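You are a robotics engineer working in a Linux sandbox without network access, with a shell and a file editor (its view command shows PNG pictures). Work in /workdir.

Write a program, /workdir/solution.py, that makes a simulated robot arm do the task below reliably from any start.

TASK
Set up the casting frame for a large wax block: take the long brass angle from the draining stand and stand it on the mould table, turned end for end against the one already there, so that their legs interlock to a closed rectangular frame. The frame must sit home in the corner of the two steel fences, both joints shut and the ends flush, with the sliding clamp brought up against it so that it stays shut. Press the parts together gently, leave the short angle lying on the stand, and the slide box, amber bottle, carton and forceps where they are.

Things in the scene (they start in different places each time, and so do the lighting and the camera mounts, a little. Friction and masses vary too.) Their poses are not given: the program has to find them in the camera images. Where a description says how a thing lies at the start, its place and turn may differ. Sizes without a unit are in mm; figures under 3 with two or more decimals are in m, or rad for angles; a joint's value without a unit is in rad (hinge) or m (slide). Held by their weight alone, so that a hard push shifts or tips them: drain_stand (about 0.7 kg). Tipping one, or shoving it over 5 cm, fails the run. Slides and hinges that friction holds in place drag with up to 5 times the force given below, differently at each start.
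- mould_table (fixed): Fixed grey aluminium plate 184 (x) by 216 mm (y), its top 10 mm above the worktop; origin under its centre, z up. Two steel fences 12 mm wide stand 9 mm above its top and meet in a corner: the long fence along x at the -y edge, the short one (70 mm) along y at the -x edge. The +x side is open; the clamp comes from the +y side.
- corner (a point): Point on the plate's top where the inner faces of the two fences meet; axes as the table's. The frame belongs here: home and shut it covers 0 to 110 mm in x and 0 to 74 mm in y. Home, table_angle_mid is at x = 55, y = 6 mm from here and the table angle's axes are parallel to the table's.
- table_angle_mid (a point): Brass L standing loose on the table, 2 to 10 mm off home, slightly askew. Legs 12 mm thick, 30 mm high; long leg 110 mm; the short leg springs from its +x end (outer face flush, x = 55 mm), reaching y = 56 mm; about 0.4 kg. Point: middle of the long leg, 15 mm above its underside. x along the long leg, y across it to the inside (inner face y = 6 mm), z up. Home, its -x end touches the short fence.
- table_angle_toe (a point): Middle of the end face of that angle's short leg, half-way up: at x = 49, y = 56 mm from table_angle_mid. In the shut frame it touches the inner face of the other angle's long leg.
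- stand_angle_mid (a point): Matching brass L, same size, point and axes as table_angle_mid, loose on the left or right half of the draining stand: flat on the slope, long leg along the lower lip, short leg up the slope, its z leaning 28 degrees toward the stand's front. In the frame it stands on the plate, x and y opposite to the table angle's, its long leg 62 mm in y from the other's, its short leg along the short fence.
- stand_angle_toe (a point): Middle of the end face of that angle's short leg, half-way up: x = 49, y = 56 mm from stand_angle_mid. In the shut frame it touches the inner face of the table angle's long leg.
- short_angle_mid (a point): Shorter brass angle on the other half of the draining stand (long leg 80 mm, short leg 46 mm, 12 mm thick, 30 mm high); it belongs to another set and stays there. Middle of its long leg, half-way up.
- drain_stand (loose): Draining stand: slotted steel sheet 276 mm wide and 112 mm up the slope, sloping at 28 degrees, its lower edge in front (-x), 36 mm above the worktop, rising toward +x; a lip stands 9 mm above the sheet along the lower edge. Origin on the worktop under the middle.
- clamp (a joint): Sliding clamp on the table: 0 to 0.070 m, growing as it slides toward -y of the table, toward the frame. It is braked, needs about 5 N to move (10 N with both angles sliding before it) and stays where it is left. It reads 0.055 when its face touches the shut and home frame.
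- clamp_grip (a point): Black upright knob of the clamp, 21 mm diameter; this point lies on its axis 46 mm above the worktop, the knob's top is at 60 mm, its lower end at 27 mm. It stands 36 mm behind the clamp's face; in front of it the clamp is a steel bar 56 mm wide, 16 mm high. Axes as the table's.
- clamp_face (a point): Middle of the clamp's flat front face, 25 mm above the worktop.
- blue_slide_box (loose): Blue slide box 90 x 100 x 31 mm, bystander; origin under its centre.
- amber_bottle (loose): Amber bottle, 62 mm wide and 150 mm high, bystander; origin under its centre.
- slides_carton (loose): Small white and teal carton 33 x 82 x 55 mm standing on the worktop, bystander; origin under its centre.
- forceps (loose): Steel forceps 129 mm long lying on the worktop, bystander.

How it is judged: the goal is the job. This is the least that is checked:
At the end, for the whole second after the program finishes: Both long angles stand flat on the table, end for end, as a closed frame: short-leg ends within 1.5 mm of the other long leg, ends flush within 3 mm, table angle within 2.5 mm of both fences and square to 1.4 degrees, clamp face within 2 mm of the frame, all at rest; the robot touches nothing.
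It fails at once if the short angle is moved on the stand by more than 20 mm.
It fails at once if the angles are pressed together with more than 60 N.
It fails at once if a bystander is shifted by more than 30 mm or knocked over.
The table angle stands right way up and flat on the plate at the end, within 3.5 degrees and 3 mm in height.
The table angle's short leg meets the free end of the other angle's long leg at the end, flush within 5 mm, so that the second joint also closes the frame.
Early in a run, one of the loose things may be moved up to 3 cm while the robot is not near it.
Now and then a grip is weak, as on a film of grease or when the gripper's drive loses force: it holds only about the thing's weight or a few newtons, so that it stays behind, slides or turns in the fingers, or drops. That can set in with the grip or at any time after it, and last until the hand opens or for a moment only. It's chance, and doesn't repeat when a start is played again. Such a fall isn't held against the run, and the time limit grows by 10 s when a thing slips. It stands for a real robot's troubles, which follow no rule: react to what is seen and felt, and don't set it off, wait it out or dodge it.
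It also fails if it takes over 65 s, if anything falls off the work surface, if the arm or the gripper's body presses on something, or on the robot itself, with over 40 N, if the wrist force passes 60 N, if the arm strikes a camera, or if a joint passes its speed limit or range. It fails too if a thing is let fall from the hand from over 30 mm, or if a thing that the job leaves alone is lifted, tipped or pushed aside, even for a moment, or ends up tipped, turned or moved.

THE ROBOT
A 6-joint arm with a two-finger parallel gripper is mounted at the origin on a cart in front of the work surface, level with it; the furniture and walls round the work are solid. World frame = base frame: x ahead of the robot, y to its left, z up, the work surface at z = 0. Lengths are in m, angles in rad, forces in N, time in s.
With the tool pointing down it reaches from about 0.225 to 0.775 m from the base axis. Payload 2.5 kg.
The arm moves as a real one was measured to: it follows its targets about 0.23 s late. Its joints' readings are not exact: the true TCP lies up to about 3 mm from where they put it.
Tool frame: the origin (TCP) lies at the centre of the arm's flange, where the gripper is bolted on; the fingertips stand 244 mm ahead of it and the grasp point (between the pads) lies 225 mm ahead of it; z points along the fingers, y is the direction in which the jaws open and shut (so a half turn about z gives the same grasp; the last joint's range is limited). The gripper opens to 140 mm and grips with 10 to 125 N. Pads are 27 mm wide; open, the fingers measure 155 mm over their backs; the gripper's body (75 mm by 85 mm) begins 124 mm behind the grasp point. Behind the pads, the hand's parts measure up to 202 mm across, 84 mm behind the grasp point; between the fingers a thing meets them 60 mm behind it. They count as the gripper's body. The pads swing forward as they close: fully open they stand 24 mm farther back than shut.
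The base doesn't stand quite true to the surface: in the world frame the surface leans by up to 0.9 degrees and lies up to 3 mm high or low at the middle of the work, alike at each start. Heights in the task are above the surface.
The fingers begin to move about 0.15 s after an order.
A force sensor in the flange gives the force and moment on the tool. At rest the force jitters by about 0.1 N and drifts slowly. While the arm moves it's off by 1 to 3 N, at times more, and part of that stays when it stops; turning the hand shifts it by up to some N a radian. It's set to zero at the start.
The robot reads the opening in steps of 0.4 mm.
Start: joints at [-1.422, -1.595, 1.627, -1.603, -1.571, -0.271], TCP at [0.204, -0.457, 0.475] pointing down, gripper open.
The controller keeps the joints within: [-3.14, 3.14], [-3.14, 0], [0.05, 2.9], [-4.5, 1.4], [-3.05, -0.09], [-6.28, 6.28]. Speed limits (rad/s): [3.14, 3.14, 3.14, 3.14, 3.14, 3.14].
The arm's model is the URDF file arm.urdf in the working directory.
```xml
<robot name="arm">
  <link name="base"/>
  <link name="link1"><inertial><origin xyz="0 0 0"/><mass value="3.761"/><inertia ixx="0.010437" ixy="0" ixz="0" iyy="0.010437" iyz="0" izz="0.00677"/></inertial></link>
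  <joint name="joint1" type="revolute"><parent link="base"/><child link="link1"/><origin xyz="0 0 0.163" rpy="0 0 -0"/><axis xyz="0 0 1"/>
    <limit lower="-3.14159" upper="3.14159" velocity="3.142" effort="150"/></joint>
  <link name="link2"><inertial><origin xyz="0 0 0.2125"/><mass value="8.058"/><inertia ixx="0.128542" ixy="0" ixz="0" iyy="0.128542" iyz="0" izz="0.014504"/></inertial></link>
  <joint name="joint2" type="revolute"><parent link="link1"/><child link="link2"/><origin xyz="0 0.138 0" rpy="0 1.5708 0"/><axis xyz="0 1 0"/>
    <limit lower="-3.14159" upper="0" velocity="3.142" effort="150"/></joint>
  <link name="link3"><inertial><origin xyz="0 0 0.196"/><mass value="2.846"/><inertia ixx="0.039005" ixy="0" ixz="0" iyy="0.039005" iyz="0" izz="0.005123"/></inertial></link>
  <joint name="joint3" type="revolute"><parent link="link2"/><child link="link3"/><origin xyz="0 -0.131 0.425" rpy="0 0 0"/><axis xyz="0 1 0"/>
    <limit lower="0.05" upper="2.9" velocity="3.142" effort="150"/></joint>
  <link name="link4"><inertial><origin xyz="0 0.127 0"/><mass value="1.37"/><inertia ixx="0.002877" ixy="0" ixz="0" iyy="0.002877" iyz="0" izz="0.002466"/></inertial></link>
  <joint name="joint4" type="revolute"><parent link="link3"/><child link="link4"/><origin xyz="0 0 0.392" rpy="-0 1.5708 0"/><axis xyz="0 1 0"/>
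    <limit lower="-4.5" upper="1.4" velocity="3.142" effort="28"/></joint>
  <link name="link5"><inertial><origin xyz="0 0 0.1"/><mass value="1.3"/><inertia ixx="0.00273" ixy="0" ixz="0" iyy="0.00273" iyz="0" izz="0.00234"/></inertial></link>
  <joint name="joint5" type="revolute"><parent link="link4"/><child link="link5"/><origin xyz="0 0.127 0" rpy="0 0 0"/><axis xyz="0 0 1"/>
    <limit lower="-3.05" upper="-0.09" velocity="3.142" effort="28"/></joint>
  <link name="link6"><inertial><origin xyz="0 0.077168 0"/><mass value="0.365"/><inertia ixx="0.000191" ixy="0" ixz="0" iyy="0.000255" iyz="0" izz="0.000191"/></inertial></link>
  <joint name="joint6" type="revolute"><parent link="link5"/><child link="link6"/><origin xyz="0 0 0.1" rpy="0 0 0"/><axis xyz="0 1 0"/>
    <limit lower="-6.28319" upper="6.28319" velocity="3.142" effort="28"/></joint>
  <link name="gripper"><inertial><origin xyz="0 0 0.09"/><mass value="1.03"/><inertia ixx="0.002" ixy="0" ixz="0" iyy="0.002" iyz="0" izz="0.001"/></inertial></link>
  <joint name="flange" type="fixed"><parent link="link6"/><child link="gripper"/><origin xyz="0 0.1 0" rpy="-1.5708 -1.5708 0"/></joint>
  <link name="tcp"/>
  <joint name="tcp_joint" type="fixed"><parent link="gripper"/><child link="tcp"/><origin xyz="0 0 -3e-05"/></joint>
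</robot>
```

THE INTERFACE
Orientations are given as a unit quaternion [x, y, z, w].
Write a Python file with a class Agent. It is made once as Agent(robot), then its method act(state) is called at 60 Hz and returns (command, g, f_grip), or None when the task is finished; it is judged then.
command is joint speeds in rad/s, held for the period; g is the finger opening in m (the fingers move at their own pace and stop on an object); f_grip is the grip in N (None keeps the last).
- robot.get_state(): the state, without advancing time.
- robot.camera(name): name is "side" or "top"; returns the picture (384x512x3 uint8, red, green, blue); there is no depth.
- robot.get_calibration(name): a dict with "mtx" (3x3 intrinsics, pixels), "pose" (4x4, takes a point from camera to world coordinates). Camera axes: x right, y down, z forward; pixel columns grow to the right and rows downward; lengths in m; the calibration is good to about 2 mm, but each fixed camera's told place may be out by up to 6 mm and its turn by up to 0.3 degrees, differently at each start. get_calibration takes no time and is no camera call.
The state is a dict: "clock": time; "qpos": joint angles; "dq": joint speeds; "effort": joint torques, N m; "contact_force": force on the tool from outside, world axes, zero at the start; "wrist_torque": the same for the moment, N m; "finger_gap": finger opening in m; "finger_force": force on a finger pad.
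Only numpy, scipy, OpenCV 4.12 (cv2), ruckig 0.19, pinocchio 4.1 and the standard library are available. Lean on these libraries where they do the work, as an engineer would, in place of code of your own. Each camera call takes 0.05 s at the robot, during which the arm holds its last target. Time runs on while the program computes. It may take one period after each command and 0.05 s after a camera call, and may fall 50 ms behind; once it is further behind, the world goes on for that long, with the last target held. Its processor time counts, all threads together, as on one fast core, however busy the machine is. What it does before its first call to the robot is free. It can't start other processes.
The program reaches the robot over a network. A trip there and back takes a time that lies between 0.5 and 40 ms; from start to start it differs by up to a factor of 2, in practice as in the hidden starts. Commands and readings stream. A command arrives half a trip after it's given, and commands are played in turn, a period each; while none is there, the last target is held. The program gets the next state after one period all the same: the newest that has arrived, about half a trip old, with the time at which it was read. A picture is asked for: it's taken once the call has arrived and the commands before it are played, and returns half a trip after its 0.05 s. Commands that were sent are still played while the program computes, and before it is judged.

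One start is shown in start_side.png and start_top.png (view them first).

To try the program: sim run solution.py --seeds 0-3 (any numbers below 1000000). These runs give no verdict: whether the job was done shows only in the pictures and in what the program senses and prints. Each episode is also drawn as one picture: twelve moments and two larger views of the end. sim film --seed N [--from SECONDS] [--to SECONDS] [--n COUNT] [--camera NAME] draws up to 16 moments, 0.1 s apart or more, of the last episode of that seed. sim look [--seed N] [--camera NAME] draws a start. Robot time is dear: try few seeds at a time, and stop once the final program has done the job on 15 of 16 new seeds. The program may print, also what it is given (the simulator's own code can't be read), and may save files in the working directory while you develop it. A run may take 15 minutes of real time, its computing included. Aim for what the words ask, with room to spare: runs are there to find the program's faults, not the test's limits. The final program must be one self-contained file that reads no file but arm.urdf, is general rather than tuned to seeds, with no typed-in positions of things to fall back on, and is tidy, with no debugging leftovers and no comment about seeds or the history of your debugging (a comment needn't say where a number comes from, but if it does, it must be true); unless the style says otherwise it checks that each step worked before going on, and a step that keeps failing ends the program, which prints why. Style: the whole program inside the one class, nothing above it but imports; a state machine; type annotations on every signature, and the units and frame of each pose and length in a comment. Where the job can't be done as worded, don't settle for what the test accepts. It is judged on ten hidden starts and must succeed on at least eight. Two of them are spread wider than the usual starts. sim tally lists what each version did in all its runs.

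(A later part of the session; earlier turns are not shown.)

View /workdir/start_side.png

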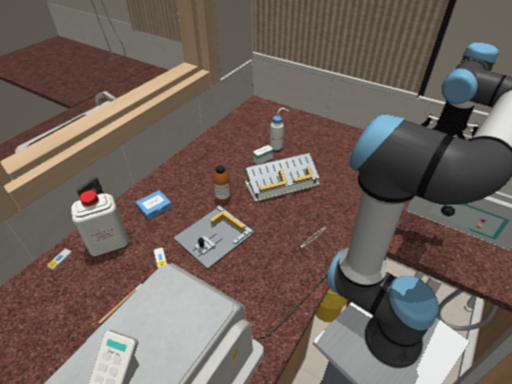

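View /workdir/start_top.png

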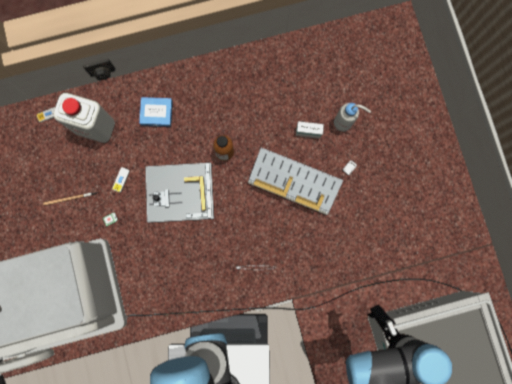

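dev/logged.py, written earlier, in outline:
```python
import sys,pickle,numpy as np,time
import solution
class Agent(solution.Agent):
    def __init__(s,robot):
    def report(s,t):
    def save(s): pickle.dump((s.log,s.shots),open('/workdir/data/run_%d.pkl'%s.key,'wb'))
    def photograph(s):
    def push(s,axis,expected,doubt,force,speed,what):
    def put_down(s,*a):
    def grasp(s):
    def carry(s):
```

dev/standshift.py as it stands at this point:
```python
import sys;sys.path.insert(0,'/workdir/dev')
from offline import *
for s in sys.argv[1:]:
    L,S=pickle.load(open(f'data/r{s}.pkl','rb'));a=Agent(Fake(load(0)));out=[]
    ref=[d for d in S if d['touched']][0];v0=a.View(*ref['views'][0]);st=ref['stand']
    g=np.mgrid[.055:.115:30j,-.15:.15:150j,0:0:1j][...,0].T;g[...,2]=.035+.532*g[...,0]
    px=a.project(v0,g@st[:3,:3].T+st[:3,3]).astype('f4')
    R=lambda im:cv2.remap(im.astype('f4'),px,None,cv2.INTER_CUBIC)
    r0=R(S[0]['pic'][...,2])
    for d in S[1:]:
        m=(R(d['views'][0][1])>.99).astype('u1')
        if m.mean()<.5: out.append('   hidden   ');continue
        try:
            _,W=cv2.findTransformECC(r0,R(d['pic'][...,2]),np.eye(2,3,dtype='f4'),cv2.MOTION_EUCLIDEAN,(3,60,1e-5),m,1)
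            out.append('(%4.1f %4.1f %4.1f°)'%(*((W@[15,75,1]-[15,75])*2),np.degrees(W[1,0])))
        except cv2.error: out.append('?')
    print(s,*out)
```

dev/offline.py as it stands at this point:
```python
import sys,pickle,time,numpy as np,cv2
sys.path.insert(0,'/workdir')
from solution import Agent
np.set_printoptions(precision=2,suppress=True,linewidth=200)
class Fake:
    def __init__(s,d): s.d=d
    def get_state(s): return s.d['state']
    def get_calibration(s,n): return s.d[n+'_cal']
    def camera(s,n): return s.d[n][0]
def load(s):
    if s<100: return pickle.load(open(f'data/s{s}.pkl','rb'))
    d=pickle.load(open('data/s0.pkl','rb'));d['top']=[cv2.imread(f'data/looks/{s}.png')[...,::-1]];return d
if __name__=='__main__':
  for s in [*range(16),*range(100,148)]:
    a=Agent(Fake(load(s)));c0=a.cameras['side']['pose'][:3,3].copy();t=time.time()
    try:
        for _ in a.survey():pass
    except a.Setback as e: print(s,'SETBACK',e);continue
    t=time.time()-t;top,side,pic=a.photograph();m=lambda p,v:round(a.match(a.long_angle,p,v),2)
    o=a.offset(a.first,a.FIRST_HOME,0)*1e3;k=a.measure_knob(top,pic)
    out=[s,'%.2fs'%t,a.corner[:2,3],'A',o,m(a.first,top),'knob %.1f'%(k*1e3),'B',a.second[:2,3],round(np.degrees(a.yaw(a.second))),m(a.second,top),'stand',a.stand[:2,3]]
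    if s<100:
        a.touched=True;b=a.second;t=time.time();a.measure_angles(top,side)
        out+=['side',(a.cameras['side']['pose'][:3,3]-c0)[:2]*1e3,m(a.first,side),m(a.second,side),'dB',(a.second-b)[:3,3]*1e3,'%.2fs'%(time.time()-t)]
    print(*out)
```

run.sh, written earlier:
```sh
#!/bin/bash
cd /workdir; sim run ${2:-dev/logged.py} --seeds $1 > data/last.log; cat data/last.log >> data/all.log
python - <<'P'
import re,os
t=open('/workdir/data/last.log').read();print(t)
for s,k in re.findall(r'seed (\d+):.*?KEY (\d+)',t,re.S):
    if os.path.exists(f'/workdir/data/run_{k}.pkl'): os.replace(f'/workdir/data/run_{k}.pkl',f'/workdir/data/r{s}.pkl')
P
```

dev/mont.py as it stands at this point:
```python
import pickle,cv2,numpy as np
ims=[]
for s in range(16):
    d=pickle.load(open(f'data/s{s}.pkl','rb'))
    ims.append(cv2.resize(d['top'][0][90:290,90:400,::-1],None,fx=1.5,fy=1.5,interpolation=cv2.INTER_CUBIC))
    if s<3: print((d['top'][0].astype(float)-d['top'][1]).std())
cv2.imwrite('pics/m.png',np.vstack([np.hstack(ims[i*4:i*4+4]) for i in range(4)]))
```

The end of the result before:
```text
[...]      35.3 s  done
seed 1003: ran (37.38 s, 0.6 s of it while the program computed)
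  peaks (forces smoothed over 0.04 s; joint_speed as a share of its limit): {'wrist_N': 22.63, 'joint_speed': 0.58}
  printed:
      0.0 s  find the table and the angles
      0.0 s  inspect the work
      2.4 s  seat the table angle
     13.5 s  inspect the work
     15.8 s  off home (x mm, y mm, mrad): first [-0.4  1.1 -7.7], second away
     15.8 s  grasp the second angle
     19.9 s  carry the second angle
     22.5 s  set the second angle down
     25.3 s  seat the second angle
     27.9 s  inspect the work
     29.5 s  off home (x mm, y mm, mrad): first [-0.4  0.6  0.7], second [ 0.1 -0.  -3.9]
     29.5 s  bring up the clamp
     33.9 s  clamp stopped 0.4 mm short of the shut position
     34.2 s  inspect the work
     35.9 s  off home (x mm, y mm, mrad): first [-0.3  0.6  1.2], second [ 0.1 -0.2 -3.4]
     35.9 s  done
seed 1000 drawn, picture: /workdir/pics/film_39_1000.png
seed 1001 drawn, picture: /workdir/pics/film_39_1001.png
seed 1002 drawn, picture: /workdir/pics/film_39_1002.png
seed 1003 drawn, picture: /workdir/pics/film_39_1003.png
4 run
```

```bash
cd /workdir; cat > dev/ends.py <<'E'
import sys,glob,cv2,numpy as np,subprocess,re
t=[]
for s in sys.argv[1:]:
    f=sorted(glob.glob(f'pics/film_*_{s}.png'))[-1];im=cv2.imread(f)[675:]
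    p=re.search(r'/\S+png',subprocess.run(['sim','look','--seed',s,'--camera','top'],capture_output=True,text=True).stdout).group(0)
    st=cv2.resize(cv2.imread(p),(600,450),interpolation=cv2.INTER_CUBIC)
    c=lambda i:cv2.resize(i[115:335,110:440],None,fx=1.45,fy=1.45,interpolation=cv2.INTER_CUBIC)
    t.append(cv2.putText(np.hstack([c(st),c(im[:,:600])]),s+' start | end',(5,18),0,.6,(255,255,255),2))
cv2.imwrite('pics/m.png',np.vstack([np.hstack(t[i:i+2]) for i in range(0,len(t),2)]))
E
python dev/ends.py 1000 1001 1002 1003
```

View /workdir/pics/m.png

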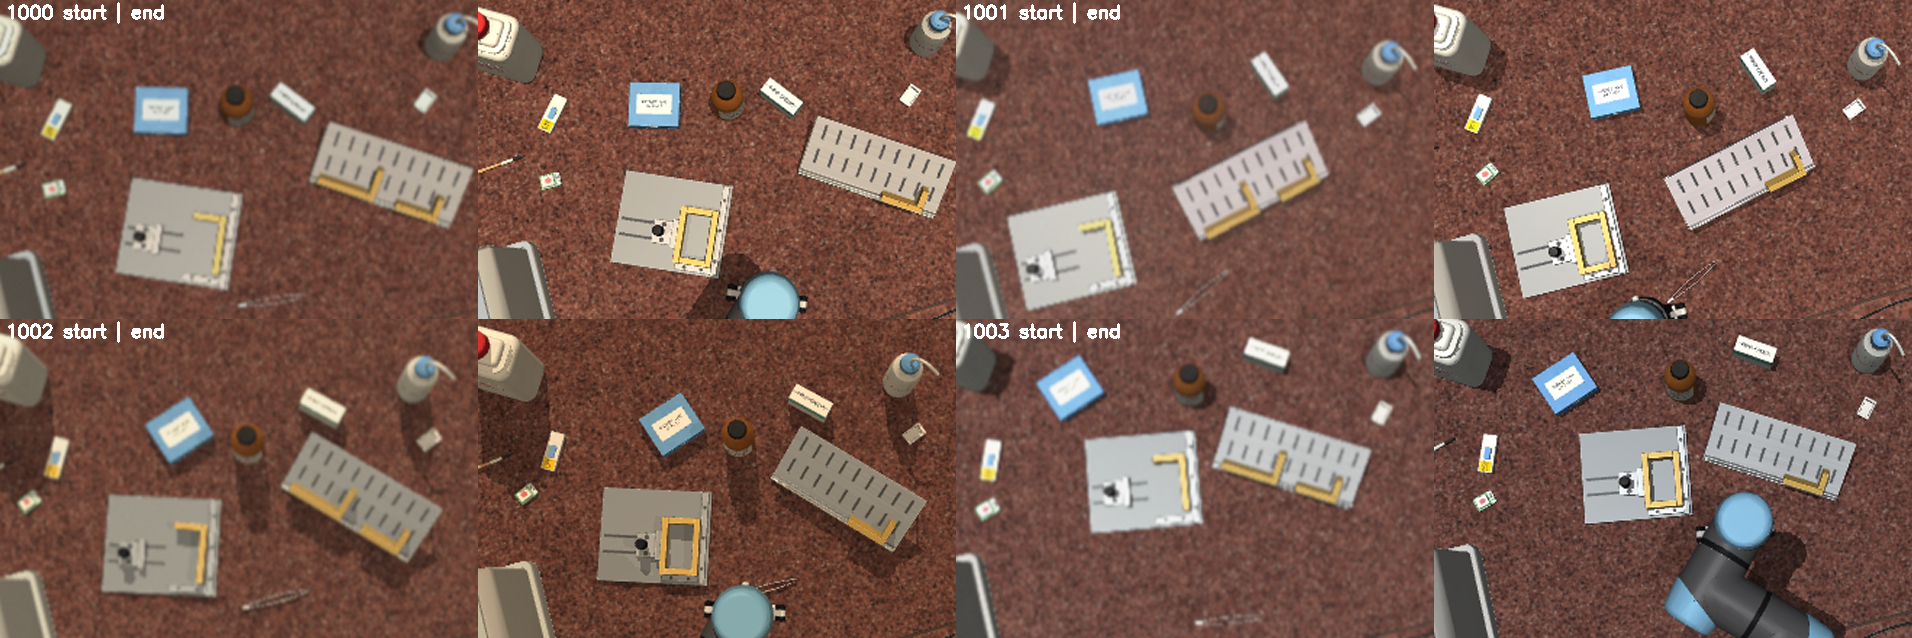

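```bash
cd /workdir; sim run solution.py --seeds 1004-1009 | tee -a data/final.log | grep -vE "  (find the|inspect the|seat the|carry the|set the|bring up|printed)|drawn"; python dev/ends.py $(seq 1004 1009)
```

View /workdir/pics/m.png

```text
seed 1004: ran (37.32 s, 0.61 s of it while the program computed)
  peaks (forces smoothed over 0.04 s; joint_speed as a share of its limit): {'wrist_N': 23.58, 'joint_speed': 0.71}
     15.3 s  off home (x mm, y mm, mrad): first [ -0.6   1.4 -10.1], second away
     15.3 s  grasp the second angle
     29.6 s  off home (x mm, y mm, mrad): first [-0.5  0.9 -1. ], second [-0.1  0.3  0.4]
     33.9 s  clamp stopped 0.7 mm short of the shut position
     35.8 s  off home (x mm, y mm, mrad): first [-0.5  0.9 -1.7], second [-0.2  0.3  0.7]
     35.8 s  done
seed 1005: ran (36.26 s, 0.6 s of it while the program computed)
  peaks (forces smoothed over 0.04 s; joint_speed as a share of its limit): {'wrist_N': 23.77, 'joint_speed': 0.69}
     14.7 s  off home (x mm, y mm, mrad): first [ -0.2   1.3 -10. ], second away
     14.7 s  grasp the second angle
     28.4 s  off home (x mm, y mm, mrad): first [-0.1  0.8  0.1], second [0.4 0.3 1.3]
     32.8 s  clamp stopped 0.6 mm short of the shut position
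     34.8 s  off home (x mm, y mm, mrad): first [-0.1  0.8 -0.3], second [0.4 0.3 0.5]
     34.8 s  done
seed 1006: ran (38.06 s, 0.57 s of it while the program computed)
  peaks (forces smoothed over 0.04 s; joint_speed as a share of its limit): {'wrist_N': 23.33, 'joint_speed': 0.64}
     15.6 s  off home (x mm, y mm, mrad): first [-0.1  1.1 -5.5], second away
     15.6 s  grasp the second angle
     30.1 s  off home (x mm, y mm, mrad): first [-0.1  0.7  1. ], second [-0.   0.5 -0.2]
     34.5 s  clamp stopped 0.7 mm short of the shut position
     36.6 s  off home (x mm, y mm, mrad): first [-0.1  0.7  1.4], second [-0.   0.5  0.4]
     36.6 s  done
seed 1007: ran (39.26 s, 0.57 s of it while the program computed)
  peaks (forces smoothed over 0.04 s; joint_speed as a share of its limit): {'wrist_N': 23.35, 'joint_speed': 0.6}
     15.7 s  off home (x mm, y mm, mrad): first [-0.1  1.4 -6.3], second away
     15.7 s  grasp the second angle
     31.3 s  off home (x mm, y mm, mrad): first [-0.3  1.1  1.1], second [0.1 0.5 1. ]
     35.7 s  clamp stopped 0.7 mm short of the shut position
     37.8 s  off home (x mm, y mm, mrad): first [-0.3  1.1  0.5], second [0.1 0.2 1.6]
     37.8 s  done
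seed 1008: ran (39.0 s, 0.62 s of it while the program computed)
  peaks (forces smoothed over 0.04 s; joint_speed as a share of its limit): {'wrist_N': 23.13, 'joint_speed': 0.57}
     16.3 s  off home (x mm, y mm, mrad): first [-0.1  1.2 -6.7], second away
     16.3 s  grasp the second angle
     31.4 s  off home (x mm, y mm, mrad): first [-0.2  0.8  1.4], second [ 0.3  0.  -0.3]
     35.6 s  clamp stopped 0.5 mm short of the shut position
     37.5 s  off home (x mm, y mm, mrad): first [-0.2  0.8  0.4], second [0.2 0.  0.2]
     37.5 s  done
seed 1009: ran (38.65 s, 0.59 s of it while the program computed)
  peaks (forces smoothed over 0.04 s; joint_speed as a share of its limit): {'wrist_N': 23.35, 'joint_speed': 0.61}
     15.8 s  off home (x mm, y mm, mrad): first [-0.2  1.  -8.1], second away
     15.8 s  grasp the second angle
     31.0 s  off home (x mm, y mm, mrad): first [-0.   0.5  3.3], second [-0.3  0.4 -1.9]
     35.2 s  clamp stopped 0.7 mm short of the shut position
     37.2 s  off home (x mm, y mm, mrad): first [-0.1  0.5  3.2], second [-0.3  0.5 -1.2]
     37.2 s  done
6 run
```

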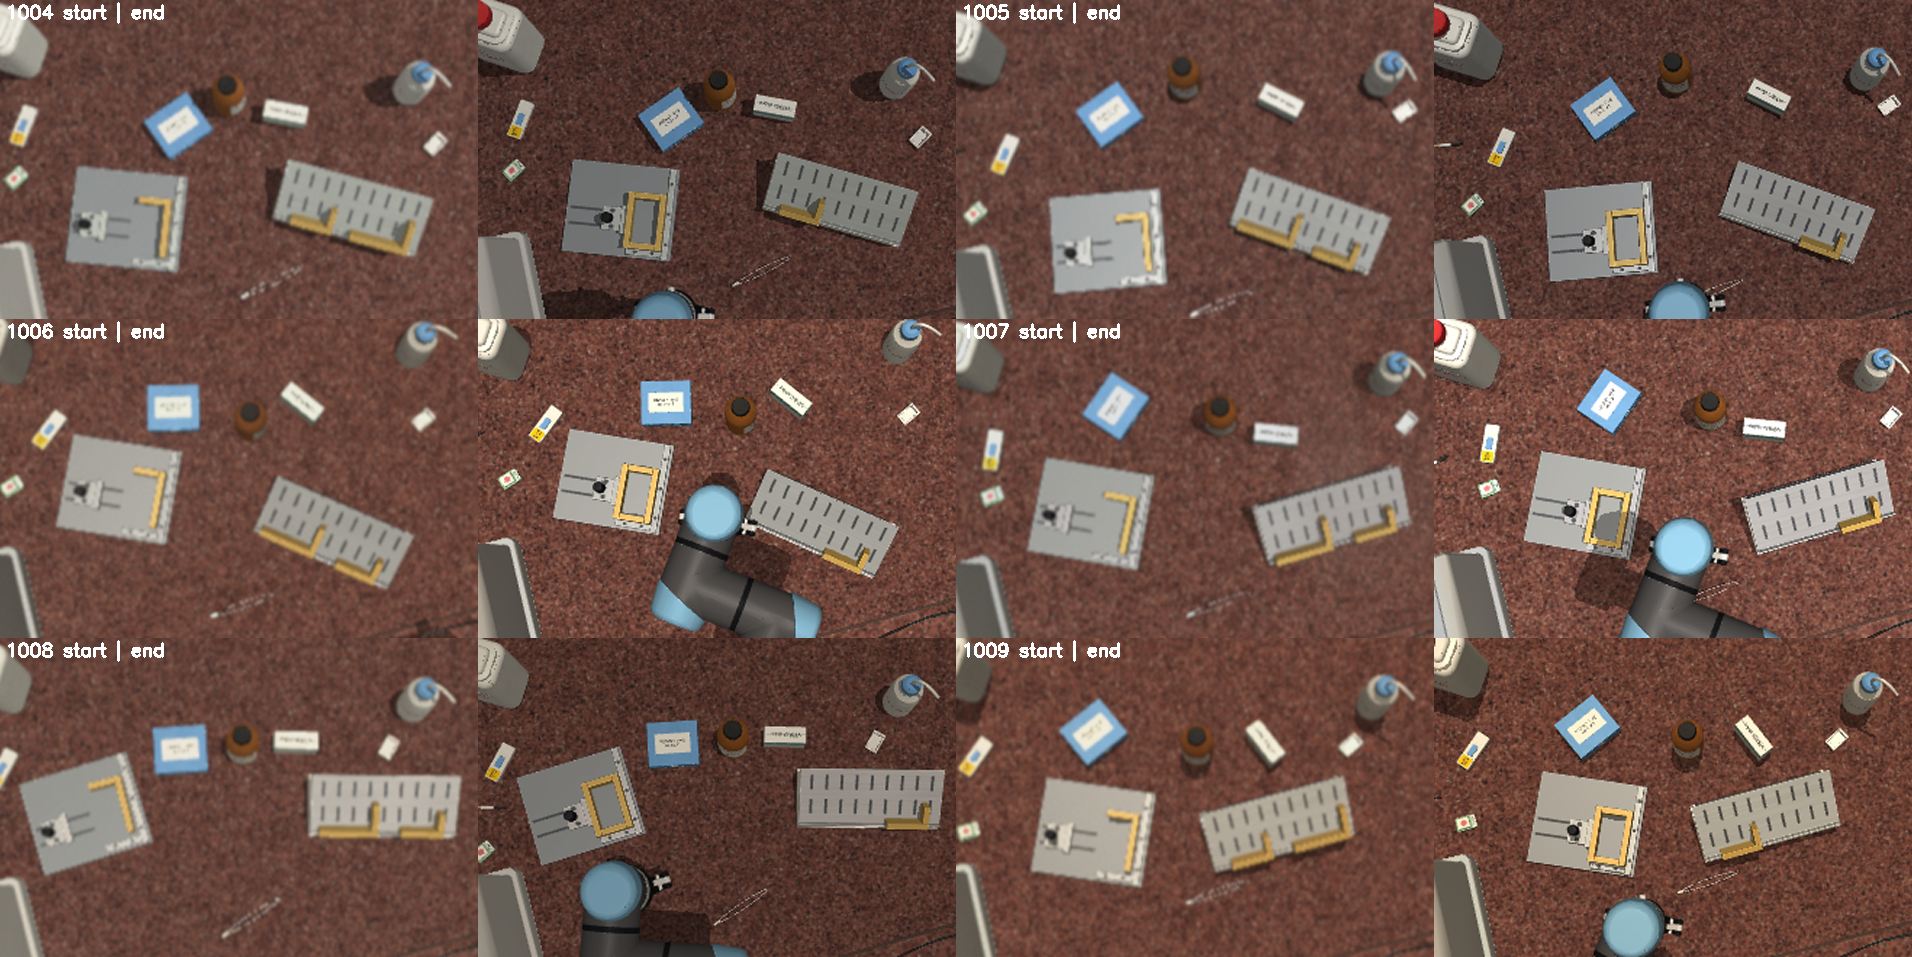

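```bash
cd /workdir; cat > dev/weak.py <<'E'
import sys,numpy as np
sys.path.insert(0,'/workdir/dev')
import logged
class Agent(logged.Agent):
    t0=None
    def survey(s):
        r=yield from super().survey()
        T=s.pose((.018,-.024,0));s.second,s.short,s.stand=T@s.second,T@s.short,T@s.stand
        s.first=s.first@s.pose((.02,.02,0),.1);return r
    def act(s,st):
        r=super().act(st)
        if r and s.tag.startswith('carry') and s.t0 is None: s.t0=st['clock'];s.on=True
        if s.t0 and s.opening>0: s.on=False
        if r and s.t0 and s.on: return r[0],.0114,r[2]
        return r
E
dev/run.sh 14 dev/weak.py | grep -vE "push|inspect"; echo '[[0.012,0.018,0.3]]' > dev/plan.json; dev/run.sh 12 dev/dropper.py | grep -vE "push|inspect"; python dev/standshift.py 14 12 116 117 128
```

```text
seed 14: ran (48.33 s, 1.4 s of it while the program computed)
  peaks (forces smoothed over 0.04 s; joint_speed as a share of its limit): {'wrist_N': 23.38, 'joint_speed': 0.62}
  printed:
    KEY 40383
      0.0 s  find the table and the angles
      2.6 s  seat the table angle
     16.4 s  off home (x mm, y mm, mrad): first [-0.2  1.2 -3. ], second away
     16.4 s  grasp the second angle
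             B [ 572.1 -185.    47.5] [-84.8   0.   28. ] match [0.94, 0.87] moved [-17.8  23.8   0. ]
             first touch gap 13.6 (order 1.0), held 9.6
     20.7 s  carry the second angle
             landed hand z 42.7
             carry ff 0.0..49.0 gap 9.6..27.9
     23.0 s  setback: the grip went weak, so the angle was put back
     23.0 s  back away
     25.0 s  off home (x mm, y mm, mrad): first [-0.2  1.2 -2.7], second away
     25.0 s  grasp the second angle
             B [ 572.6 -185.    47.5] [-84.6   0.   28. ] match [0.95, 0.87] moved [-0.3 -0.3 -1.7]
             first touch gap 13.6 (order 1.0), held 9.6
     29.8 s  carry the second angle
             carry ff 48.6..49.0 gap 9.6..9.6
     33.1 s  set the second angle down
             landed hand z 10.9
     36.1 s  seat the second angle
     40.4 s  off home (x mm, y mm, mrad): first [-0.2  0.9  6.9], second [ 0.5  0.3 -4.5]
     40.4 s  bring up the clamp
     44.8 s  clamp stopped 0.6 mm short of the shut position
     46.8 s  off home (x mm, y mm, mrad): first [-0.1  1.   4.8], second [ 0.5  0.1 -4. ]
     46.8 s  done
seed 14 drawn, picture: /workdir/pics/film_46_14.png
1 run

seed 12: ran (56.35 s, 2.17 s of it while the program computed)
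  peaks (forces smoothed over 0.04 s; joint_speed as a share of its limit): {'wrist_N': 24.2, 'joint_speed': 0.75}
  printed:
    KEY 4725
      0.0 s  find the table and the angles
      2.8 s  seat the table angle
     16.7 s  off home (x mm, y mm, mrad): first [ -0.5   1.  -12.1], second away
     16.7 s  grasp the second angle
             B [ 556.2 -250.3   47.5] [-95.6   0.   28. ] match [0.99, 0.75] moved [ 0. -0.  0.]
             first touch gap 17.2 (order 4.9), held 9.6
     21.0 s  carry the second angle
       LOOSEN [0.012, 0.018, 0.3]
             carry ff 0.0..48.9 gap 0.0..18.0
     22.7 s  setback: the angle slipped out of the fingers
     22.7 s  back away
     24.9 s  off home (x mm, y mm, mrad): first [ -0.5   1.  -12.2], second away
     24.9 s  grasp the second angle
             B [ 500.3 -240.7   14. ] [-103.5    0.6   89.6] match [0.99, 0.97] moved [ 24.6   0.8 -53.5]
             first touch gap 23.1 (order 10.7), held 9.6
     31.2 s  carry the second angle
             carry ff 48.7..49.3 gap 9.6..9.6
     34.7 s  set the second angle down
             landed hand z 34.9
     37.2 s  back away
     40.0 s  off home (x mm, y mm, mrad): first [ -0.5   0.9 -14.3], second [ 23.3  13.9 -17.9]
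     40.0 s  seat the second angle
     48.5 s  off home (x mm, y mm, mrad): first [-0.4  0.4 -0.2], second [-0.1 -0.1 -2.6]
     48.5 s  bring up the clamp
     52.8 s  clamp stopped 0.6 mm short of the shut position
     54.8 s  off home (x mm, y mm, mrad): first [-0.4  0.4 -1.1], second [-0.1 -0.1 -3.3]
     54.8 s  done
seed 12 drawn, picture: /workdir/pics/film_47_12.png
1 run

14 ( 0.0 -0.0 -0.0°) ( 0.5  0.8  0.2°) ( 0.4  0.1  0.1°) ( 0.7  0.3  0.3°) ( 0.7  0.3  0.3°)
12 (-0.0  0.0 -0.0°) ( 0.0  0.0 -0.0°) (-0.9 -0.8 -0.6°) (-0.9 -0.8 -0.6°) (-0.9 -0.8 -0.6°) (-0.9 -0.8 -0.6°)
116 (-0.0  0.0 -0.0°) ( 0.6  0.4  0.1°) (-0.7 -0.8 -0.7°) (-0.7 -0.8 -0.7°) (-0.7 -0.9 -0.7°) (-0.7 -0.8 -0.7°)
117 ( 0.0  0.0 -0.0°) ( 1.4 -0.2  0.3°) ( 0.3 -0.1 -0.0°) ( 0.2 -0.0 -0.1°) ( 0.2 -0.1 -0.1°) ( 0.2 -0.0 -0.1°)
128 ( 0.0 -0.0 -0.0°) ( 2.0  0.4  0.4°) ( 0.5 -0.2 -0.1°) ( 0.5 -0.2 -0.1°) ( 0.5 -0.2 -0.1°) ( 0.5 -0.2 -0.1°)
```

```bash
cd /workdir; export OMP_NUM_THREADS=1; python - <<'E'
import sys;sys.path.insert(0,'dev')
from offline import *
L,S=pickle.load(open('data/r12.pkl','rb'));d=S[3];a=Agent(Fake(load(0)))
for k in('corner','first','second','stand','touched','handled','sensed','cameras','short'):setattr(a,k,d[k])
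top,side=[a.View(*v) for v in d['views']]
show=lambda p:(p[:3,3]*1e3,np.degrees(a.to_target(p,0)[3:]))
print('short',*show(a.short),a.match(a.short_angle,a.short,top),a.match(a.short_angle,a.short,side))
print('short refit top',*show(a.fit([a.short_angle],[a.short],[a.RESTING],[top])[0]))
seen=a.fit([a.short_angle],[a.short],[a.RESTING],[side],(3,1.5,0))[0];print('side',*show(seen),a.match(a.short_angle,seen,side))
s2=a.align_side(side,a.short_angle,a.short)
p=a.locate(a.long_angle,[a.ON_ITS_BACK],[top]);print('rest',*show(p),a.explained(a.long_angle,p,[top,s2]))
for v in([top,side],[top,s2],[top]):
    q=a.fit([a.long_angle],[p],[a.PROPPED],v,(2.5,1,0))[0];print(*show(q),a.explained(a.long_angle,q,v))
ims=[]
for v in(top,s2):
    w=a.window(v,[a.long_angle,a.short_angle],[p,a.short],8)
    r=a.render(v,[a.long_angle,a.short_angle],[p,a.short],w)
    ims.append(cv2.resize(np.clip(np.dstack([(1-v.visible[w])*.5,r,v.image[w]])*220,0,255).astype('u1'),(700,600),interpolation=cv2.INTER_NEAREST))
cv2.imwrite('pics/z.png',np.hstack(ims))
E
```

View /workdir/pics/z.png

```text
short [ 569.82 -113.65   47.54] [-95.82   0.    28.  ] 0.9901768565177917 1.9935339423682308e-06
short refit top [ 569.61 -113.3    47.54] [-96.71   0.    28.  ]
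side [ 567.03 -119.     47.54] [-99.03   0.    28.  ] 0.0019774173852056265
rest [ 500.45 -243.35    1.54] [-103.95    0.     90.  ] 462.0413513183594
[ 500.29 -240.76   13.87] [-103.5     0.53   89.65] 522.3444213867188
[ 500.29 -240.76   13.87] [-103.5     0.53   89.65] 522.3444213867188
[ 500.44 -243.35    1.54] [-103.95    0.04   89.99] 278.7691955566406
```

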